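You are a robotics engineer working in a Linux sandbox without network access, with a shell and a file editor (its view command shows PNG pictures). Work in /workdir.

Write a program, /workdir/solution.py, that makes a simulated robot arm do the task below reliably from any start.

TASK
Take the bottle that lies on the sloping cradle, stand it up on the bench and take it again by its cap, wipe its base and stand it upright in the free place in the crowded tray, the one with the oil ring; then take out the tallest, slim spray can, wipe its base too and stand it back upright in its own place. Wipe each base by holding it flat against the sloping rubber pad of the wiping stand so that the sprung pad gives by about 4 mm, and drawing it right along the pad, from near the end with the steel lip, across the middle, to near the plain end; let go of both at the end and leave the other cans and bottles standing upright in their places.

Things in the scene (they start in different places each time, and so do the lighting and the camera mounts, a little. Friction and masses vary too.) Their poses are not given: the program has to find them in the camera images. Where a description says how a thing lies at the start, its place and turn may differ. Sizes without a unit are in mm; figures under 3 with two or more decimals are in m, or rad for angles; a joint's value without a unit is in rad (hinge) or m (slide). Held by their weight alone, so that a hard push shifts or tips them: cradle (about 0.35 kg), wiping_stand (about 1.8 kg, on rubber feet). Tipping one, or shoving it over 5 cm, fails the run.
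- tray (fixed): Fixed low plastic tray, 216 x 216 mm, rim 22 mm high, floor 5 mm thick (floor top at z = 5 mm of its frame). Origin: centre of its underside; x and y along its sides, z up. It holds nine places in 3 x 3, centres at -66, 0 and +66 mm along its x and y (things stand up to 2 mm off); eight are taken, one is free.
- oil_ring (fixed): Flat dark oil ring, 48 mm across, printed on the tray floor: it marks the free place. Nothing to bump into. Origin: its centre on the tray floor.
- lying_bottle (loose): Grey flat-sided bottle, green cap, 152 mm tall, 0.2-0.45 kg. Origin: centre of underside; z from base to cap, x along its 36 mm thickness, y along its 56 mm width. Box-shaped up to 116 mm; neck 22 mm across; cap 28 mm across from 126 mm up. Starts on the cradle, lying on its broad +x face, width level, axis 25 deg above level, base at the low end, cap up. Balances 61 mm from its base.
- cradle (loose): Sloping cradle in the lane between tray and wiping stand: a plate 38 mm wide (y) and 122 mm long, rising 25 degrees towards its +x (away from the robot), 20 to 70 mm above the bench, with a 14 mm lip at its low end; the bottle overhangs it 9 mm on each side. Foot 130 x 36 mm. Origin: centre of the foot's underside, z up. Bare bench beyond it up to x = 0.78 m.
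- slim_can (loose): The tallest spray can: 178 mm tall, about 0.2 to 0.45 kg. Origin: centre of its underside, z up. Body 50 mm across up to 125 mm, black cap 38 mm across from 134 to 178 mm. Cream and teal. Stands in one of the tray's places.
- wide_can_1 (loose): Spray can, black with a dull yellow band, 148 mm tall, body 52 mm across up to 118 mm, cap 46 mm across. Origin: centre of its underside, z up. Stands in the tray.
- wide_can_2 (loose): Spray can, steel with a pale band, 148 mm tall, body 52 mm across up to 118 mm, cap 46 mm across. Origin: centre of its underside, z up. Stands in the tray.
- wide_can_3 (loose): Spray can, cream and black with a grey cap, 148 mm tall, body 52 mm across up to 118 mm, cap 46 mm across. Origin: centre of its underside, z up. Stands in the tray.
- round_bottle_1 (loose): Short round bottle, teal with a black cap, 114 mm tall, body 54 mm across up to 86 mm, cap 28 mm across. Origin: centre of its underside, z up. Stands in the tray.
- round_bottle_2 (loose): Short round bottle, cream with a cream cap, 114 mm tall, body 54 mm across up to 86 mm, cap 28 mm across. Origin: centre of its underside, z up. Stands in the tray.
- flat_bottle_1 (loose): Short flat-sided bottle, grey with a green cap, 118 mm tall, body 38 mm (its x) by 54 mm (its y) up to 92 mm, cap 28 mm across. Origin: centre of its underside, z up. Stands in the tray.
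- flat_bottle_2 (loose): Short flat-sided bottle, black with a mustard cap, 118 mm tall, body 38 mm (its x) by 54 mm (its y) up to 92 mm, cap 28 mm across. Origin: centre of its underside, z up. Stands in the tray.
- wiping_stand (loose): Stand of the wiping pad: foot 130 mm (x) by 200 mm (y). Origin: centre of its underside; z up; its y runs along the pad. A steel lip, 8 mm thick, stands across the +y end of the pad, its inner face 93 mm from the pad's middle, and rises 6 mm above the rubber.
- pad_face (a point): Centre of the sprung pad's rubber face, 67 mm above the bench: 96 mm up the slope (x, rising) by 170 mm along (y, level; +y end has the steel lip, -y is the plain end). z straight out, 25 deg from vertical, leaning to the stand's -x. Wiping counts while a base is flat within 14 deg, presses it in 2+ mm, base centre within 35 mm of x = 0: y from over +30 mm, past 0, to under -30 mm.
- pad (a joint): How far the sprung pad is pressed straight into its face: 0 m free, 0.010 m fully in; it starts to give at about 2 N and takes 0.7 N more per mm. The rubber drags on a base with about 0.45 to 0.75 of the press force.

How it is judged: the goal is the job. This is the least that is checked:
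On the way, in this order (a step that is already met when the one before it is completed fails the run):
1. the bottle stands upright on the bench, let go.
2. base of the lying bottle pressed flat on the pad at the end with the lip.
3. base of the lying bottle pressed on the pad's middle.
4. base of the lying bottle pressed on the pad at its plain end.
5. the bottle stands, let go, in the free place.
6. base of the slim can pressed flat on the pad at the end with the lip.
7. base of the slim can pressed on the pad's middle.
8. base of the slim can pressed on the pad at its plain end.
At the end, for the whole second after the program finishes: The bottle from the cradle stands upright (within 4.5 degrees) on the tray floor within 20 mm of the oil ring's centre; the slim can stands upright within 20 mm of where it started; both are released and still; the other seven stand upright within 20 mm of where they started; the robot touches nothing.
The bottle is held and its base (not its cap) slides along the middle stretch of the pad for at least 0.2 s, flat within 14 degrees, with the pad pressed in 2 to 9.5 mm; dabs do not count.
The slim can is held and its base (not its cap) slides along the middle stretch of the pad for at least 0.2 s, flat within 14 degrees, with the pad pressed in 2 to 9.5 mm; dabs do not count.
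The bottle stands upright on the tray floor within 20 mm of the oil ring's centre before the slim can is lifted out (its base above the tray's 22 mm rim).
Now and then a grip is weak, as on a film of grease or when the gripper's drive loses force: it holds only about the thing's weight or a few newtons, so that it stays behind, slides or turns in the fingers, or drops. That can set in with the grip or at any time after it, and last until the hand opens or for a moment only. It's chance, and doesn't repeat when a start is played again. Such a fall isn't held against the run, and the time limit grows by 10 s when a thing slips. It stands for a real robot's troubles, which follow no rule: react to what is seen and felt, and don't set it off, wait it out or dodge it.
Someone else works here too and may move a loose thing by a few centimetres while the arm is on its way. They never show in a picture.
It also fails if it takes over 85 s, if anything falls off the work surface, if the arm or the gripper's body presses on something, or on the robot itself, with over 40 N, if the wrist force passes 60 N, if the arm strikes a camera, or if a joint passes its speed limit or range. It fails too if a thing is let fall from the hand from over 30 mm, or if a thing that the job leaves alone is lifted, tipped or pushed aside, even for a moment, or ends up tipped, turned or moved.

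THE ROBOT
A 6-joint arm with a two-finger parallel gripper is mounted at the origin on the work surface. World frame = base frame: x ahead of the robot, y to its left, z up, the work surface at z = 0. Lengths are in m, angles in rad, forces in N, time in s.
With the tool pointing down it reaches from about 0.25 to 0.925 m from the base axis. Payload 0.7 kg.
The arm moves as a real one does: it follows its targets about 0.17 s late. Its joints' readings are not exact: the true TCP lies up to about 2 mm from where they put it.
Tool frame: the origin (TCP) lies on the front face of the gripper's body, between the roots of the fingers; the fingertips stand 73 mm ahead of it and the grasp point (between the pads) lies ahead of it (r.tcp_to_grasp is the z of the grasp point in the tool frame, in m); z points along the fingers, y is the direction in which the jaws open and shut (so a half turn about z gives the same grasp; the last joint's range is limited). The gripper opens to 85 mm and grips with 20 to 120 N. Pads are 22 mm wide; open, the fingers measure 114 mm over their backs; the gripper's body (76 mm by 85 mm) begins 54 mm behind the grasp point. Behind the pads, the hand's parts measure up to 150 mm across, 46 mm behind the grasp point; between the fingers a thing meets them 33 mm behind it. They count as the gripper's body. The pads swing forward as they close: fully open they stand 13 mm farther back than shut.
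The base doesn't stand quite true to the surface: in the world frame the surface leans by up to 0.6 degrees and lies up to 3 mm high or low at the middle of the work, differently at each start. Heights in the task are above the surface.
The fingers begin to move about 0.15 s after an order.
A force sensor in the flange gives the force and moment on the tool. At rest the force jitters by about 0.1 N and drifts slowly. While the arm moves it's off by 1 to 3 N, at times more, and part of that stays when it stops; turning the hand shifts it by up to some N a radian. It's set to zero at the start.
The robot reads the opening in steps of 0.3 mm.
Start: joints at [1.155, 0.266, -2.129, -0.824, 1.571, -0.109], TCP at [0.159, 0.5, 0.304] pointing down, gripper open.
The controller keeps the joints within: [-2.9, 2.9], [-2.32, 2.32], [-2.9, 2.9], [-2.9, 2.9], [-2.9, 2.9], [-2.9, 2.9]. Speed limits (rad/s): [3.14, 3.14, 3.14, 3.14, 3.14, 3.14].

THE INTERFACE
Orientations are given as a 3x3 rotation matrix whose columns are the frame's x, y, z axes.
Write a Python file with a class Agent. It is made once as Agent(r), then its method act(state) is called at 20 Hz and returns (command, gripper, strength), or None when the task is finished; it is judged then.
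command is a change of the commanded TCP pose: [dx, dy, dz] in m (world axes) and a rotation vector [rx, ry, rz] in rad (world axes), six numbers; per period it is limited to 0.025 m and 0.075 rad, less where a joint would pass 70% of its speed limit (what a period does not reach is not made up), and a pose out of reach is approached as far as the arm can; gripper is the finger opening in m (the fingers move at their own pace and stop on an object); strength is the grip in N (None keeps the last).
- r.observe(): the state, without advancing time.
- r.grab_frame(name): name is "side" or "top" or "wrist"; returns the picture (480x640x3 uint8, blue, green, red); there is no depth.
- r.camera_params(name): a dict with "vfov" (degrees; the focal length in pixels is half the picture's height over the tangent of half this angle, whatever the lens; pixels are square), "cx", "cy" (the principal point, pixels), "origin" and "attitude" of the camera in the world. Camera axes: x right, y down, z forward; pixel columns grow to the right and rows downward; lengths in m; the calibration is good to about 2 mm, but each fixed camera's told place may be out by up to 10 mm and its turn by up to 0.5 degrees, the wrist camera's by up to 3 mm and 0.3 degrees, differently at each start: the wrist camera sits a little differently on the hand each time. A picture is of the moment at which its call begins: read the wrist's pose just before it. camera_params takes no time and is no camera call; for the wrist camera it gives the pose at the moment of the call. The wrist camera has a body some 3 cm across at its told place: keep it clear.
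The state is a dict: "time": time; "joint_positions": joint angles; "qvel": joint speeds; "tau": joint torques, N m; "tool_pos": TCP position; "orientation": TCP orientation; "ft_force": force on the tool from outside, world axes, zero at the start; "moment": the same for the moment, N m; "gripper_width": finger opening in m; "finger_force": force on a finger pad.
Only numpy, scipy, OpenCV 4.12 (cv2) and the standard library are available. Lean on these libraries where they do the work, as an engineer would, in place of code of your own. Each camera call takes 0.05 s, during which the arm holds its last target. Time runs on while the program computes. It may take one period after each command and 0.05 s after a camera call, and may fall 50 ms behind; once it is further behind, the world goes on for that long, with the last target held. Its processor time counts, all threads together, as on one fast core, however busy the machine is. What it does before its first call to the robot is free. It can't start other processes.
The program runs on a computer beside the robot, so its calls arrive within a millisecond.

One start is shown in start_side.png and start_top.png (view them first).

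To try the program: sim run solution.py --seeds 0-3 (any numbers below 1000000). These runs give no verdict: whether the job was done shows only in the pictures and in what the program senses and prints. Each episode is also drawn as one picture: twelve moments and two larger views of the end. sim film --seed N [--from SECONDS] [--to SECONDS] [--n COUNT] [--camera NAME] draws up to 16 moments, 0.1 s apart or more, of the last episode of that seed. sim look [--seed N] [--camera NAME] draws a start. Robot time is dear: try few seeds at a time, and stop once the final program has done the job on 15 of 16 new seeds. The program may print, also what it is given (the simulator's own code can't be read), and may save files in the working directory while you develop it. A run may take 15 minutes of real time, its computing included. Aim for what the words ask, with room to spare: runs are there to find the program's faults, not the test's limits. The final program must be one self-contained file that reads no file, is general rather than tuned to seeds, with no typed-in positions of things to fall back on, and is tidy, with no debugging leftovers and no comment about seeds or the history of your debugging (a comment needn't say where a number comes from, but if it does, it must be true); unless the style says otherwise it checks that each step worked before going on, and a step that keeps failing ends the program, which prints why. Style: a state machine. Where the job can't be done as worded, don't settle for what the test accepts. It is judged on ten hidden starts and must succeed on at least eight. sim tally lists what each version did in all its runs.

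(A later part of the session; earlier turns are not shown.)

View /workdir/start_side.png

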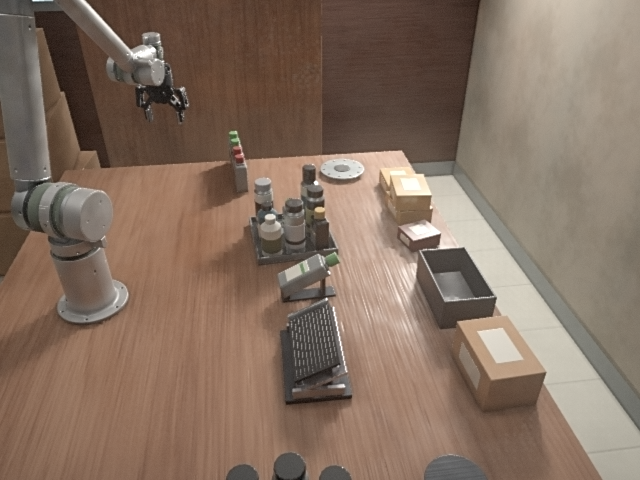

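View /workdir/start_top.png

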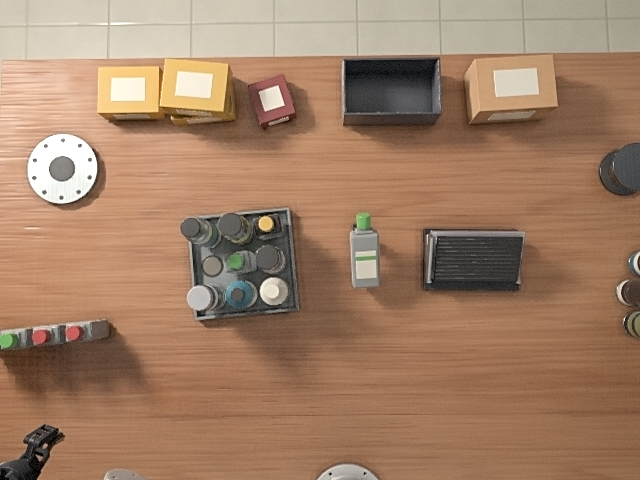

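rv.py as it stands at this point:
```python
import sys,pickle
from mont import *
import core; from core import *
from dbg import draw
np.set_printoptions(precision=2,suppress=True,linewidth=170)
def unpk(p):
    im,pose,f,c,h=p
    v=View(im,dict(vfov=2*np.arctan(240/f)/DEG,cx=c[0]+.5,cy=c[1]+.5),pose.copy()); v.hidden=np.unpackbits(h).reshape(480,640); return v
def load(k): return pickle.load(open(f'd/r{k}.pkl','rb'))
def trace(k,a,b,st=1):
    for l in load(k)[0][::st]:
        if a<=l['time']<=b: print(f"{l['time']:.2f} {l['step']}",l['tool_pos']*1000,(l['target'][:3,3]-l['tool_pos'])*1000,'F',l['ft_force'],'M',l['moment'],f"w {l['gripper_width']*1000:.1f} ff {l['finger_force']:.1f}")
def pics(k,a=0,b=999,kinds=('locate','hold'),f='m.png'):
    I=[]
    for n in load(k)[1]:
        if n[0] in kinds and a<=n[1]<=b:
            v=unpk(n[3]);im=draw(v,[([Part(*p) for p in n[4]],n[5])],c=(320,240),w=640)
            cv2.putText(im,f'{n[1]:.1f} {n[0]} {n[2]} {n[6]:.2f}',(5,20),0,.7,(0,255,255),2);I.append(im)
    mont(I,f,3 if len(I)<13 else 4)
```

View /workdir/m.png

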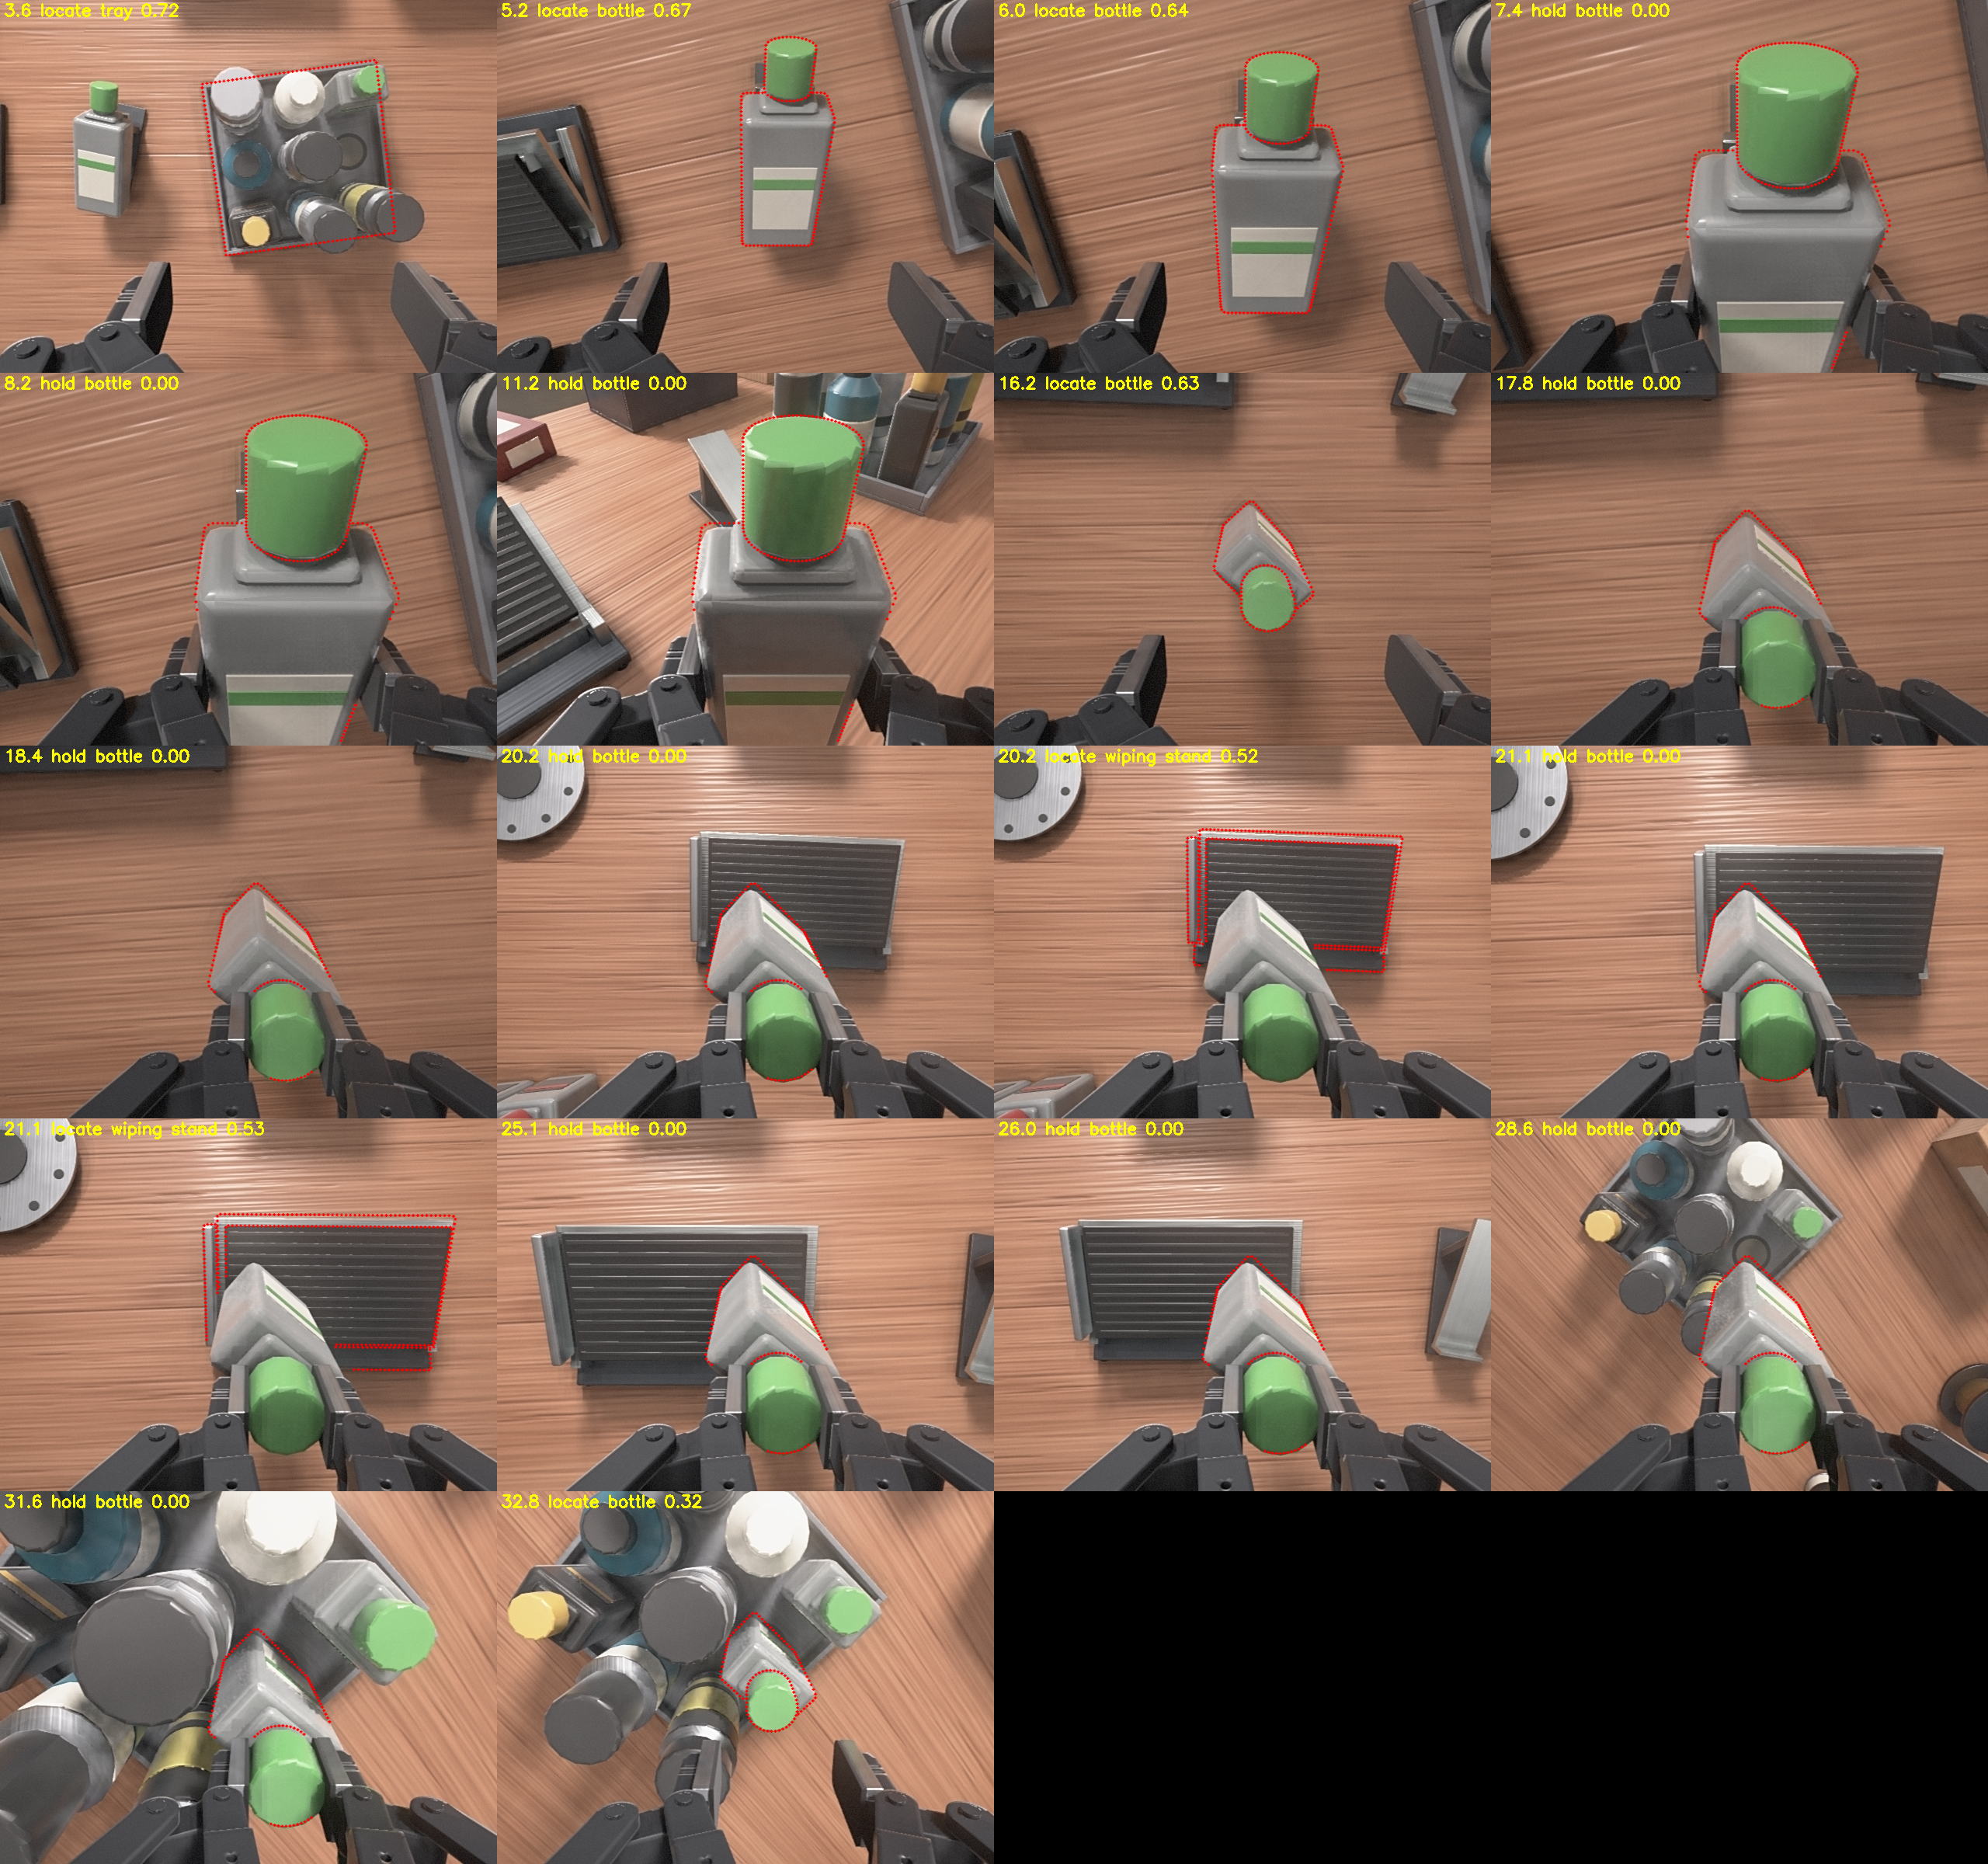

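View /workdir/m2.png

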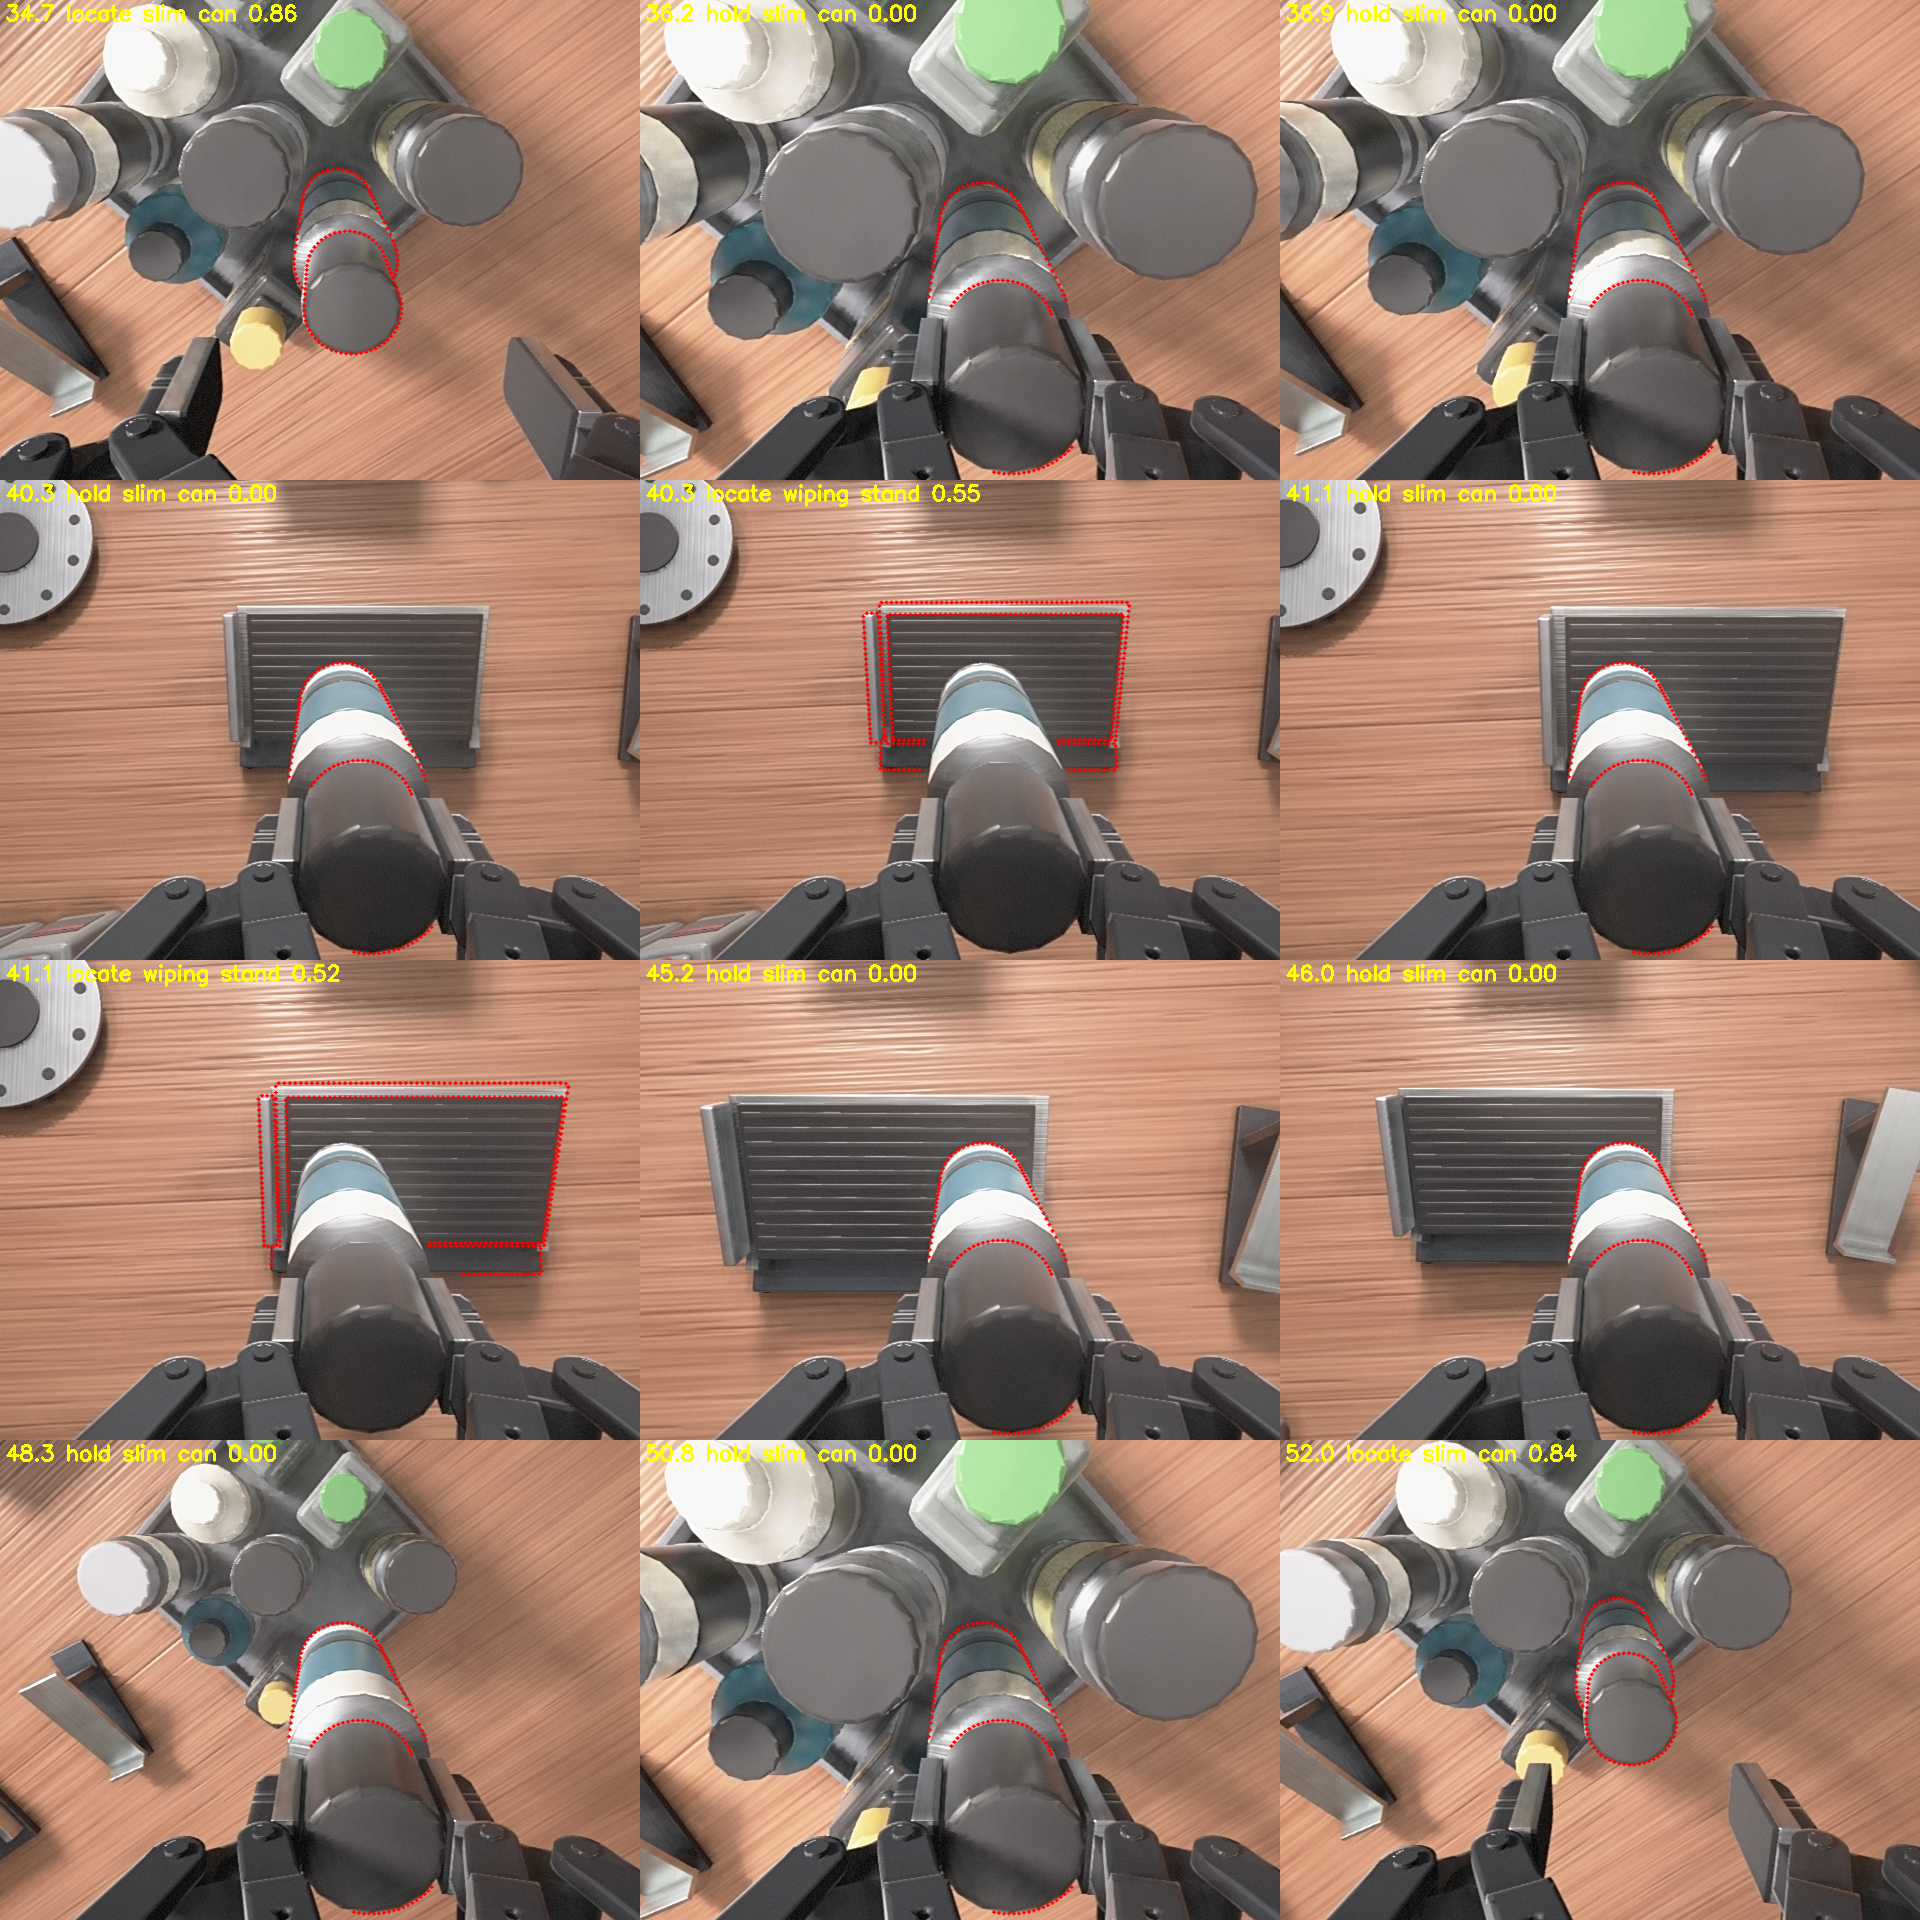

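```bash
cd /workdir; cat > t6.py <<'E'
from rv import *
import time
L,N=load(11884)
for l in L[-30::4]:print(l['joint_positions'],l['tool_pos'],inverse(l['target']))
L,N=load(76121)
# lateral tracking in the slot
for a,b in((28.6,31.5),(34.7,38.2),(48.3,50.8)):
    print([(round(l['tool_pos'][2]*1000),round(np.linalg.norm((l['target'][:3,3]-l['tool_pos'])[:2])*1000,1)) for l in L[::3] if a<l['time']<b])
def fit(v,th,ih):
    shape=[th.shape[0],th.shape[1]._replace(cue=ANY)]
    pivot=apply(inv(ih),[0,0,.054]);ax=ih[:3,2]
    slack=np.vstack([np.diag([4*MM,1.5*MM,4*MM,1*DEG,5*DEG,0])[:5],np.r_[0,0,0,ax*3*DEG*(th is BOTTLE)]])
    p,s=refine([v],shape,ih,slack,(10,7,4,3,2),pivot)
    return shape,p,s,pivot
I=[]
for n in N:
    if n[0]=='hold':
        v=unpk(n[3]);th=BOTTLE if n[2]=='bottle' else CAN;t=time.time()
        sh,p,s,pv=fit(v,th,n[5]);print(f'{n[1]:.1f} {s:.2f}',(apply(p,pv)-apply(n[5],pv))/MM,rotvec_between(n[5],p)/DEG,(p-n[5])[:3,3]/MM,round(time.time()-t,3))
        I.append(draw(v,[(sh,p)],c=(350,300) if n[1]>12 else (350,240),w=480 if n[1]>12 else 640,out=(480,360)))
mont(I,'m.png',4)
E
python3 t6.py
```

View /workdir/m.png

```text
[-0.24  0.36 -2.21 -1.05  1.42  0.19] [ 0.51 -0.09  0.26] [-0.26  0.4  -2.29 -1.18  1.28  0.36]
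[-0.26  0.4  -2.28 -1.17  1.29  0.34] [ 0.5  -0.11  0.25] [-0.28  0.44 -2.35 -1.3   1.15  0.51]
[-0.28  0.43 -2.34 -1.29  1.16  0.5 ] [ 0.48 -0.14  0.24] [-0.3   0.47 -2.42 -1.43  1.01  0.67]
[-0.29  0.46 -2.41 -1.41  1.02  0.66] [ 0.45 -0.16  0.24] [-0.31  0.5  -2.48 -1.55  0.87  0.82]
[-0.31  0.49 -2.47 -1.54  0.89  0.81] [ 0.43 -0.17  0.24] [-0.33  0.53 -2.55 -1.68  0.74  0.98]
[-0.33  0.52 -2.54 -1.66  0.75  0.97] [ 0.4  -0.19  0.25] [-0.35  0.56 -2.61 -1.8   0.6   1.14]
[-0.35  0.55 -2.6  -1.78  0.62  1.12] [ 0.37 -0.2   0.26] [-0.37  0.59 -2.67 -1.91  0.49  1.27]
[-0.36  0.57 -2.66 -1.89  0.5   1.25] [ 0.35 -0.21  0.27] [-0.37  0.59 -2.69 -1.94  0.45  1.31]
[(405, np.float64(1.7)), (405, np.float64(0.8)), (397, np.float64(0.8)), (375, np.float64(0.6)), (353, np.float64(0.8)), (331, np.float64(0.9)), (309, np.float64(1.1)), (287, np.float64(1.3)), (265, np.float64(1.5)), (243, np.float64(1.7)), (224, np.float64(1.4)), (216, np.float64(0.7)), (215, np.float64(0.6)), (213, np.float64(0.5)), (211, np.float64(0.3)), (209, np.float64(0.3)), (206, np.float64(0.3)), (204, np.float64(0.1)), (202, np.float64(0.1))]
[(281, np.float64(0.9)), (281, np.float64(1.3)), (269, np.float64(0.2)), (259, np.float64(0.3)), (242, np.float64(0.4)), (224, np.float64(0.3)), (218, np.float64(0.3)), (218, np.float64(0.3)), (218, np.float64(0.3)), (218, np.float64(0.4)), (218, np.float64(0.4)), (218, np.float64(1.2)), (226, np.float64(2.9)), (235, np.float64(0.9)), (236, np.float64(0.5)), (239, np.float64(0.6)), (258, np.float64(0.6)), (299, np.float64(0.3)), (350, np.float64(1.1)), (382, np.float64(1.3)), (391, np.float64(21.4)), (392, np.float64(55.0))]
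[(391, np.float64(1.0)), (388, np.float64(1.4)), (367, np.float64(0.9)), (345, np.float64(1.2)), (323, np.float64(1.4)), (300, np.float64(1.7)), (278, np.float64(1.9)), (255, np.float64(2.1)), (236, np.float64(1.8)), (228, np.float64(1.1)), (227, np.float64(0.7)), (226, np.float64(0.5)), (224, np.float64(0.3)), (221, np.float64(0.2)), (219, np.float64(0.2)), (218, np.float64(0.5))]
7.4 0.46 [-0.83 -0.12  0.09] [ 0.09 -2.31  0.19] [-2.13 -0.37 -2.31] 0.009
8.2 0.48 [-0.83 -0.15  0.25] [-0.14 -2.21  0.29] [-2.08 -0.37 -2.05] 0.009
11.2 0.40 [-1.56 -0.31  0.7 ] [-0.65 -2.52  0.42] [-2.98 -0.39 -1.93] 0.006
17.8 0.80 [-0.62  0.53  0.1 ] [ 0.2  -1.3  -2.14] [-3.88  0.1   0.07] 0.005
18.4 0.84 [-1.13  0.46  0.65] [ 0.25 -0.68 -2.13] [-2.84 -0.14  0.64] 0.005
20.2 0.87 [-1.18  0.32  1.57] [ 0.25 -0.82 -2.64] [-3.23 -0.26  1.55] 0.005
21.1 0.87 [-1.41  0.38  1.71] [ 0.25 -0.76 -2.7 ] [-3.31 -0.21  1.7 ] 0.005
25.1 0.84 [-1.36  0.28  1.44] [ 0.38 -0.74 -2.65] [-3.22 -0.63  1.43] 0.005
26.0 0.85 [-1.35  0.28  1.69] [ 0.31 -0.78 -2.61] [-3.32 -0.44  1.68] 0.005
28.6 0.85 [-1.54  0.3   1.49] [ 0.2  -0.53 -2.72] [-2.87 -0.16  1.48] 0.005
31.6 0.76 [-1.88  0.03  1.85] [ 0.4  -0.63 -0.83] [-3.46 -0.96  1.84] 0.013
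36.2 0.88 [-1.46  0.4   2.13] [0.08 0.14 0.  ] [-1.08  0.2   2.13] 0.005
36.9 0.79 [-1.09  0.41  1.78] [ 0.22 -0.04  0.  ] [-1.21 -0.19  1.78] 0.005
40.3 0.81 [-0.14  0.24  0.72] [-0.25  0.02 -0.  ] [-0.1   0.93  0.72] 0.005
41.1 0.80 [ 0.54  0.11 -0.01] [-0.26 -0.21  0.  ] [-0.04  0.82 -0.01] 0.005
45.2 0.80 [-0.95  0.03  1.44] [-0.15  0.24 -0.  ] [-0.29  0.44  1.44] 0.005
46.0 0.83 [-0.99  0.02  1.46] [-0.07  0.23  0.  ] [-0.37  0.2   1.46] 0.005
48.3 0.81 [-1.2  0.4  1.9] [0.38 0.06 0.  ] [-1.04 -0.64  1.9 ] 0.005
50.8 0.83 [-1.26  0.34  1.88] [-0.05 -0.21 -0.  ] [-1.85  0.47  1.87] 0.005
```

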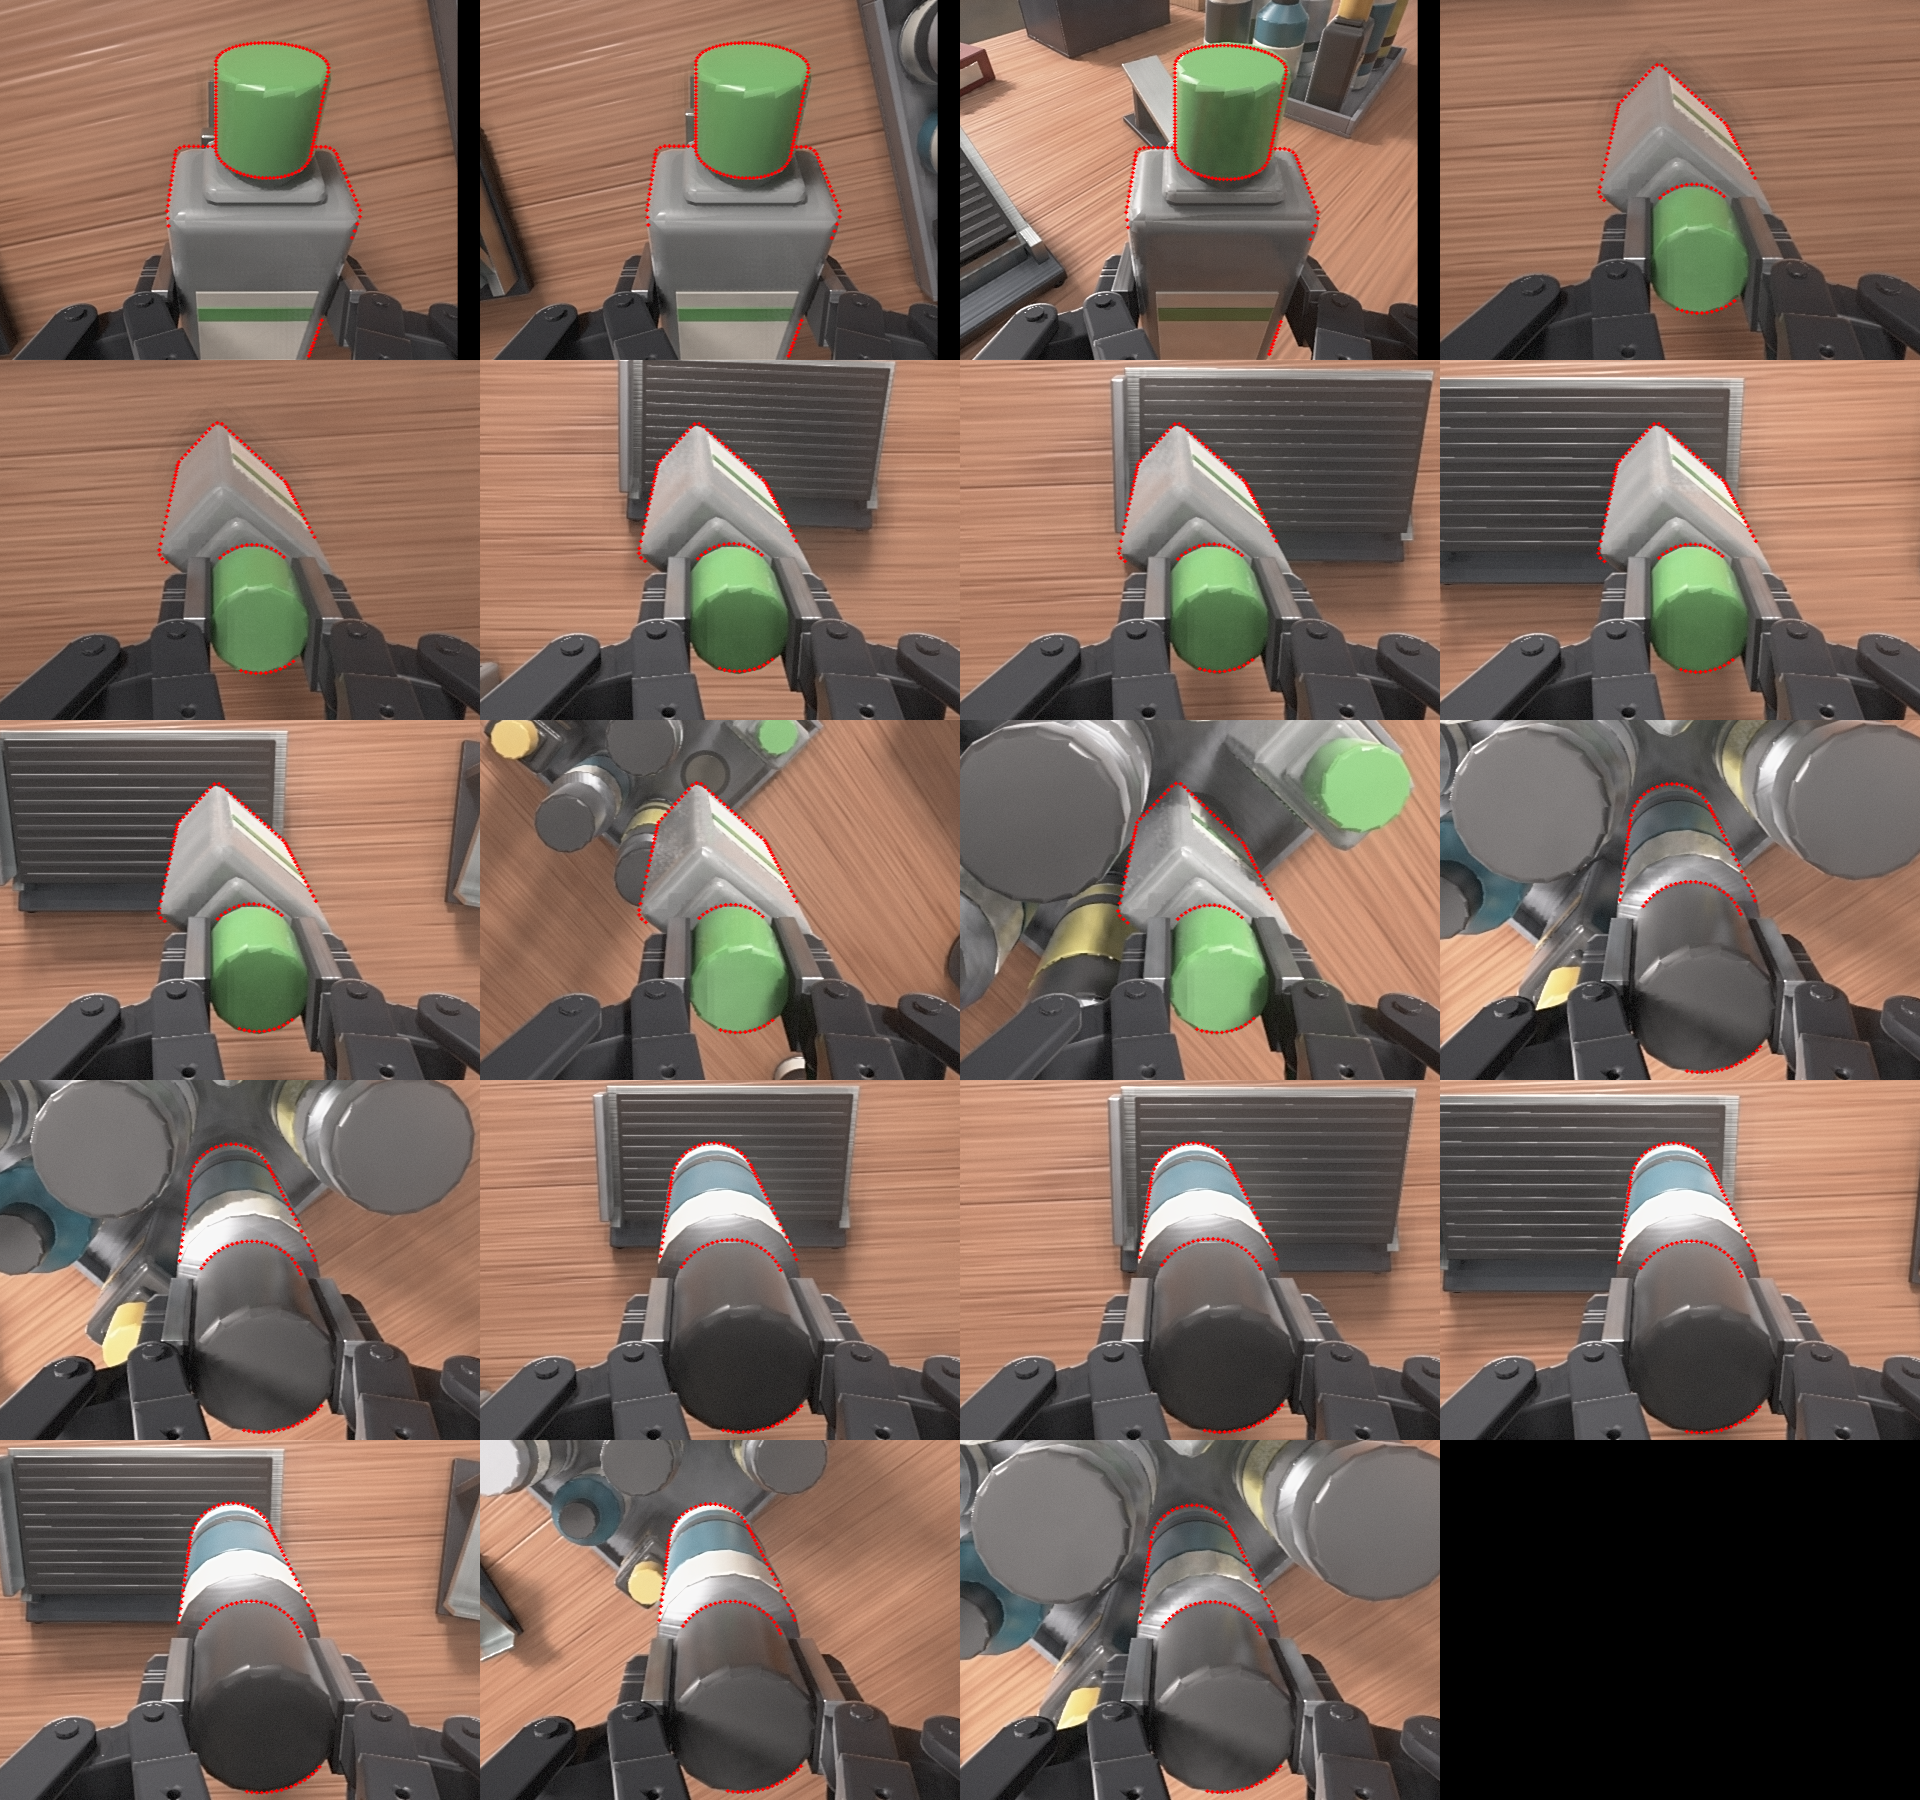

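```bash
cd /workdir; cat > t7.py <<'E'
from rv import *
from scipy.optimize import minimize
data=[]
for k in (76121,11884):
    for n in load(k)[1]:
        if n[0] in('hold','locate') and n[2]=='bottle' and n[1]<29: data.append((unpk(n[3]),n[5],n[0],n[1]))
def shape(cr,c0,top,f,r=4):
    return [Part(cylinder(cr,c0,152),GREEN),Part(np.vstack([rounded(18-f,28-f,max(r-f,1),0,top),rounded(18,28,r,f,top-f)]),ANY)]
sl=np.diag([4*MM,4*MM,4*MM,2*DEG,2*DEG,3*DEG])
def ev(p,pr=False):
    S=[]
    for v,T,k,t in data[:7]+data[8:9]+data[11:]:
        P,s=refine([v],shape(*p),T,sl,(8,5,3,2),(0,0,.1));S.append(s)
        if pr: print(k,round(t,1),round(s,2),(apply(P,[0,0,.1])-apply(T,[0,0,.1]))/MM,rotvec_between(T,P)/DEG)
    return np.mean(S)
R=[(ev(p),p) for p in [(cr,c0,top,f,r) for cr in(13.6,14) for c0 in(126,127) for top in(112,114,116) for f in(1.5,2.5,3.5) for r in (4,5.5)]]
R.sort(reverse=True);print(R[:6],ev((14,126,114,0)));ev(R[0][1],True)
for k in (76121,11884):
  for n in load(k)[1]:
    if n[0]=='tray':
        V=[unpk(p) for p in n[2]];print('tray z',n[5][2,3]/MM)
        for name,p in [('ring',n[3])]+n[4]:
            sh=RING if name=='ring' else [Part(cylinder(KINDS[name].cap_radius-.5,KINDS[name].height),ANY)]
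            print(name,round(refine(V,sh,p,level_slack(.003,.01,0),(3,2,2))[0][2,3]/MM-5,1),end='; ')
E
python3 t7.py
```

```text
[(np.float32(0.7566252), (13.6, 127, 116, 3.5, 5.5)), (np.float32(0.7513881), (13.6, 127, 114, 1.5, 5.5)), (np.float32(0.7422895), (13.6, 127, 114, 2.5, 5.5)), (np.float32(0.738986), (13.6, 127, 114, 1.5, 4)), (np.float32(0.7389331), (14, 127, 116, 3.5, 5.5)), (np.float32(0.73519504), (13.6, 127, 114, 2.5, 4))] 0.698913
locate 5.2 0.83 [-0.31  0.11  3.07] [-0.51  0.63 -0.26]
locate 6.0 0.8 [-0.04  0.03  1.96] [-0.61  0.52 -0.19]
hold 7.4 0.63 [-0.49 -0.24 -1.25] [-0.04 -1.89  0.48]
hold 8.2 0.64 [-0.54 -0.27 -1.46] [ 0.03 -1.88  0.6 ]
hold 11.2 0.56 [-0.53 -0.23 -0.92] [ 0.02 -1.38  0.2 ]
locate 16.2 0.82 [-0.37  0.46  0.27] [0.12 0.45 2.51]
hold 17.8 0.87 [-0.43  0.16 -1.72] [ 0.32 -1.19 -2.18]
hold 20.2 0.89 [-0.51 -0.12 -0.57] [ 0.25 -0.9  -2.84]
hold 26.0 0.87 [-0.6  -0.19 -0.53] [ 0.3  -0.88 -2.63]
hold 28.6 0.87 [-0.79 -0.03 -0.36] [ 0.27 -0.48 -2.87]
locate 3.9 0.83 [0.17 0.12 5.19] [-0.12 -0.33  0.02]
locate 4.8 0.8 [0.05 0.05 2.81] [-0.1  -0.05 -0.01]
hold 6.2 0.6 [-0.22 -0.14 -1.94] [ 0.11 -1.03  0.43]
hold 7.0 0.6 [-0.1  -0.11 -2.19] [-0.11 -0.82  0.72]
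tray z 3.128596867291087
ring -0.1; slim 2.9; wide -1.6; wide 0.7; wide 1.1; short 4.8; short 4.4; short -0.6; short -0.2; tray z 7.1398479376119885
ring 3.2; slim 3.1; wide 7.4; wide 3.2; wide 3.1; short 3.3; short 9.1; short 2.7; short 8.1;
```

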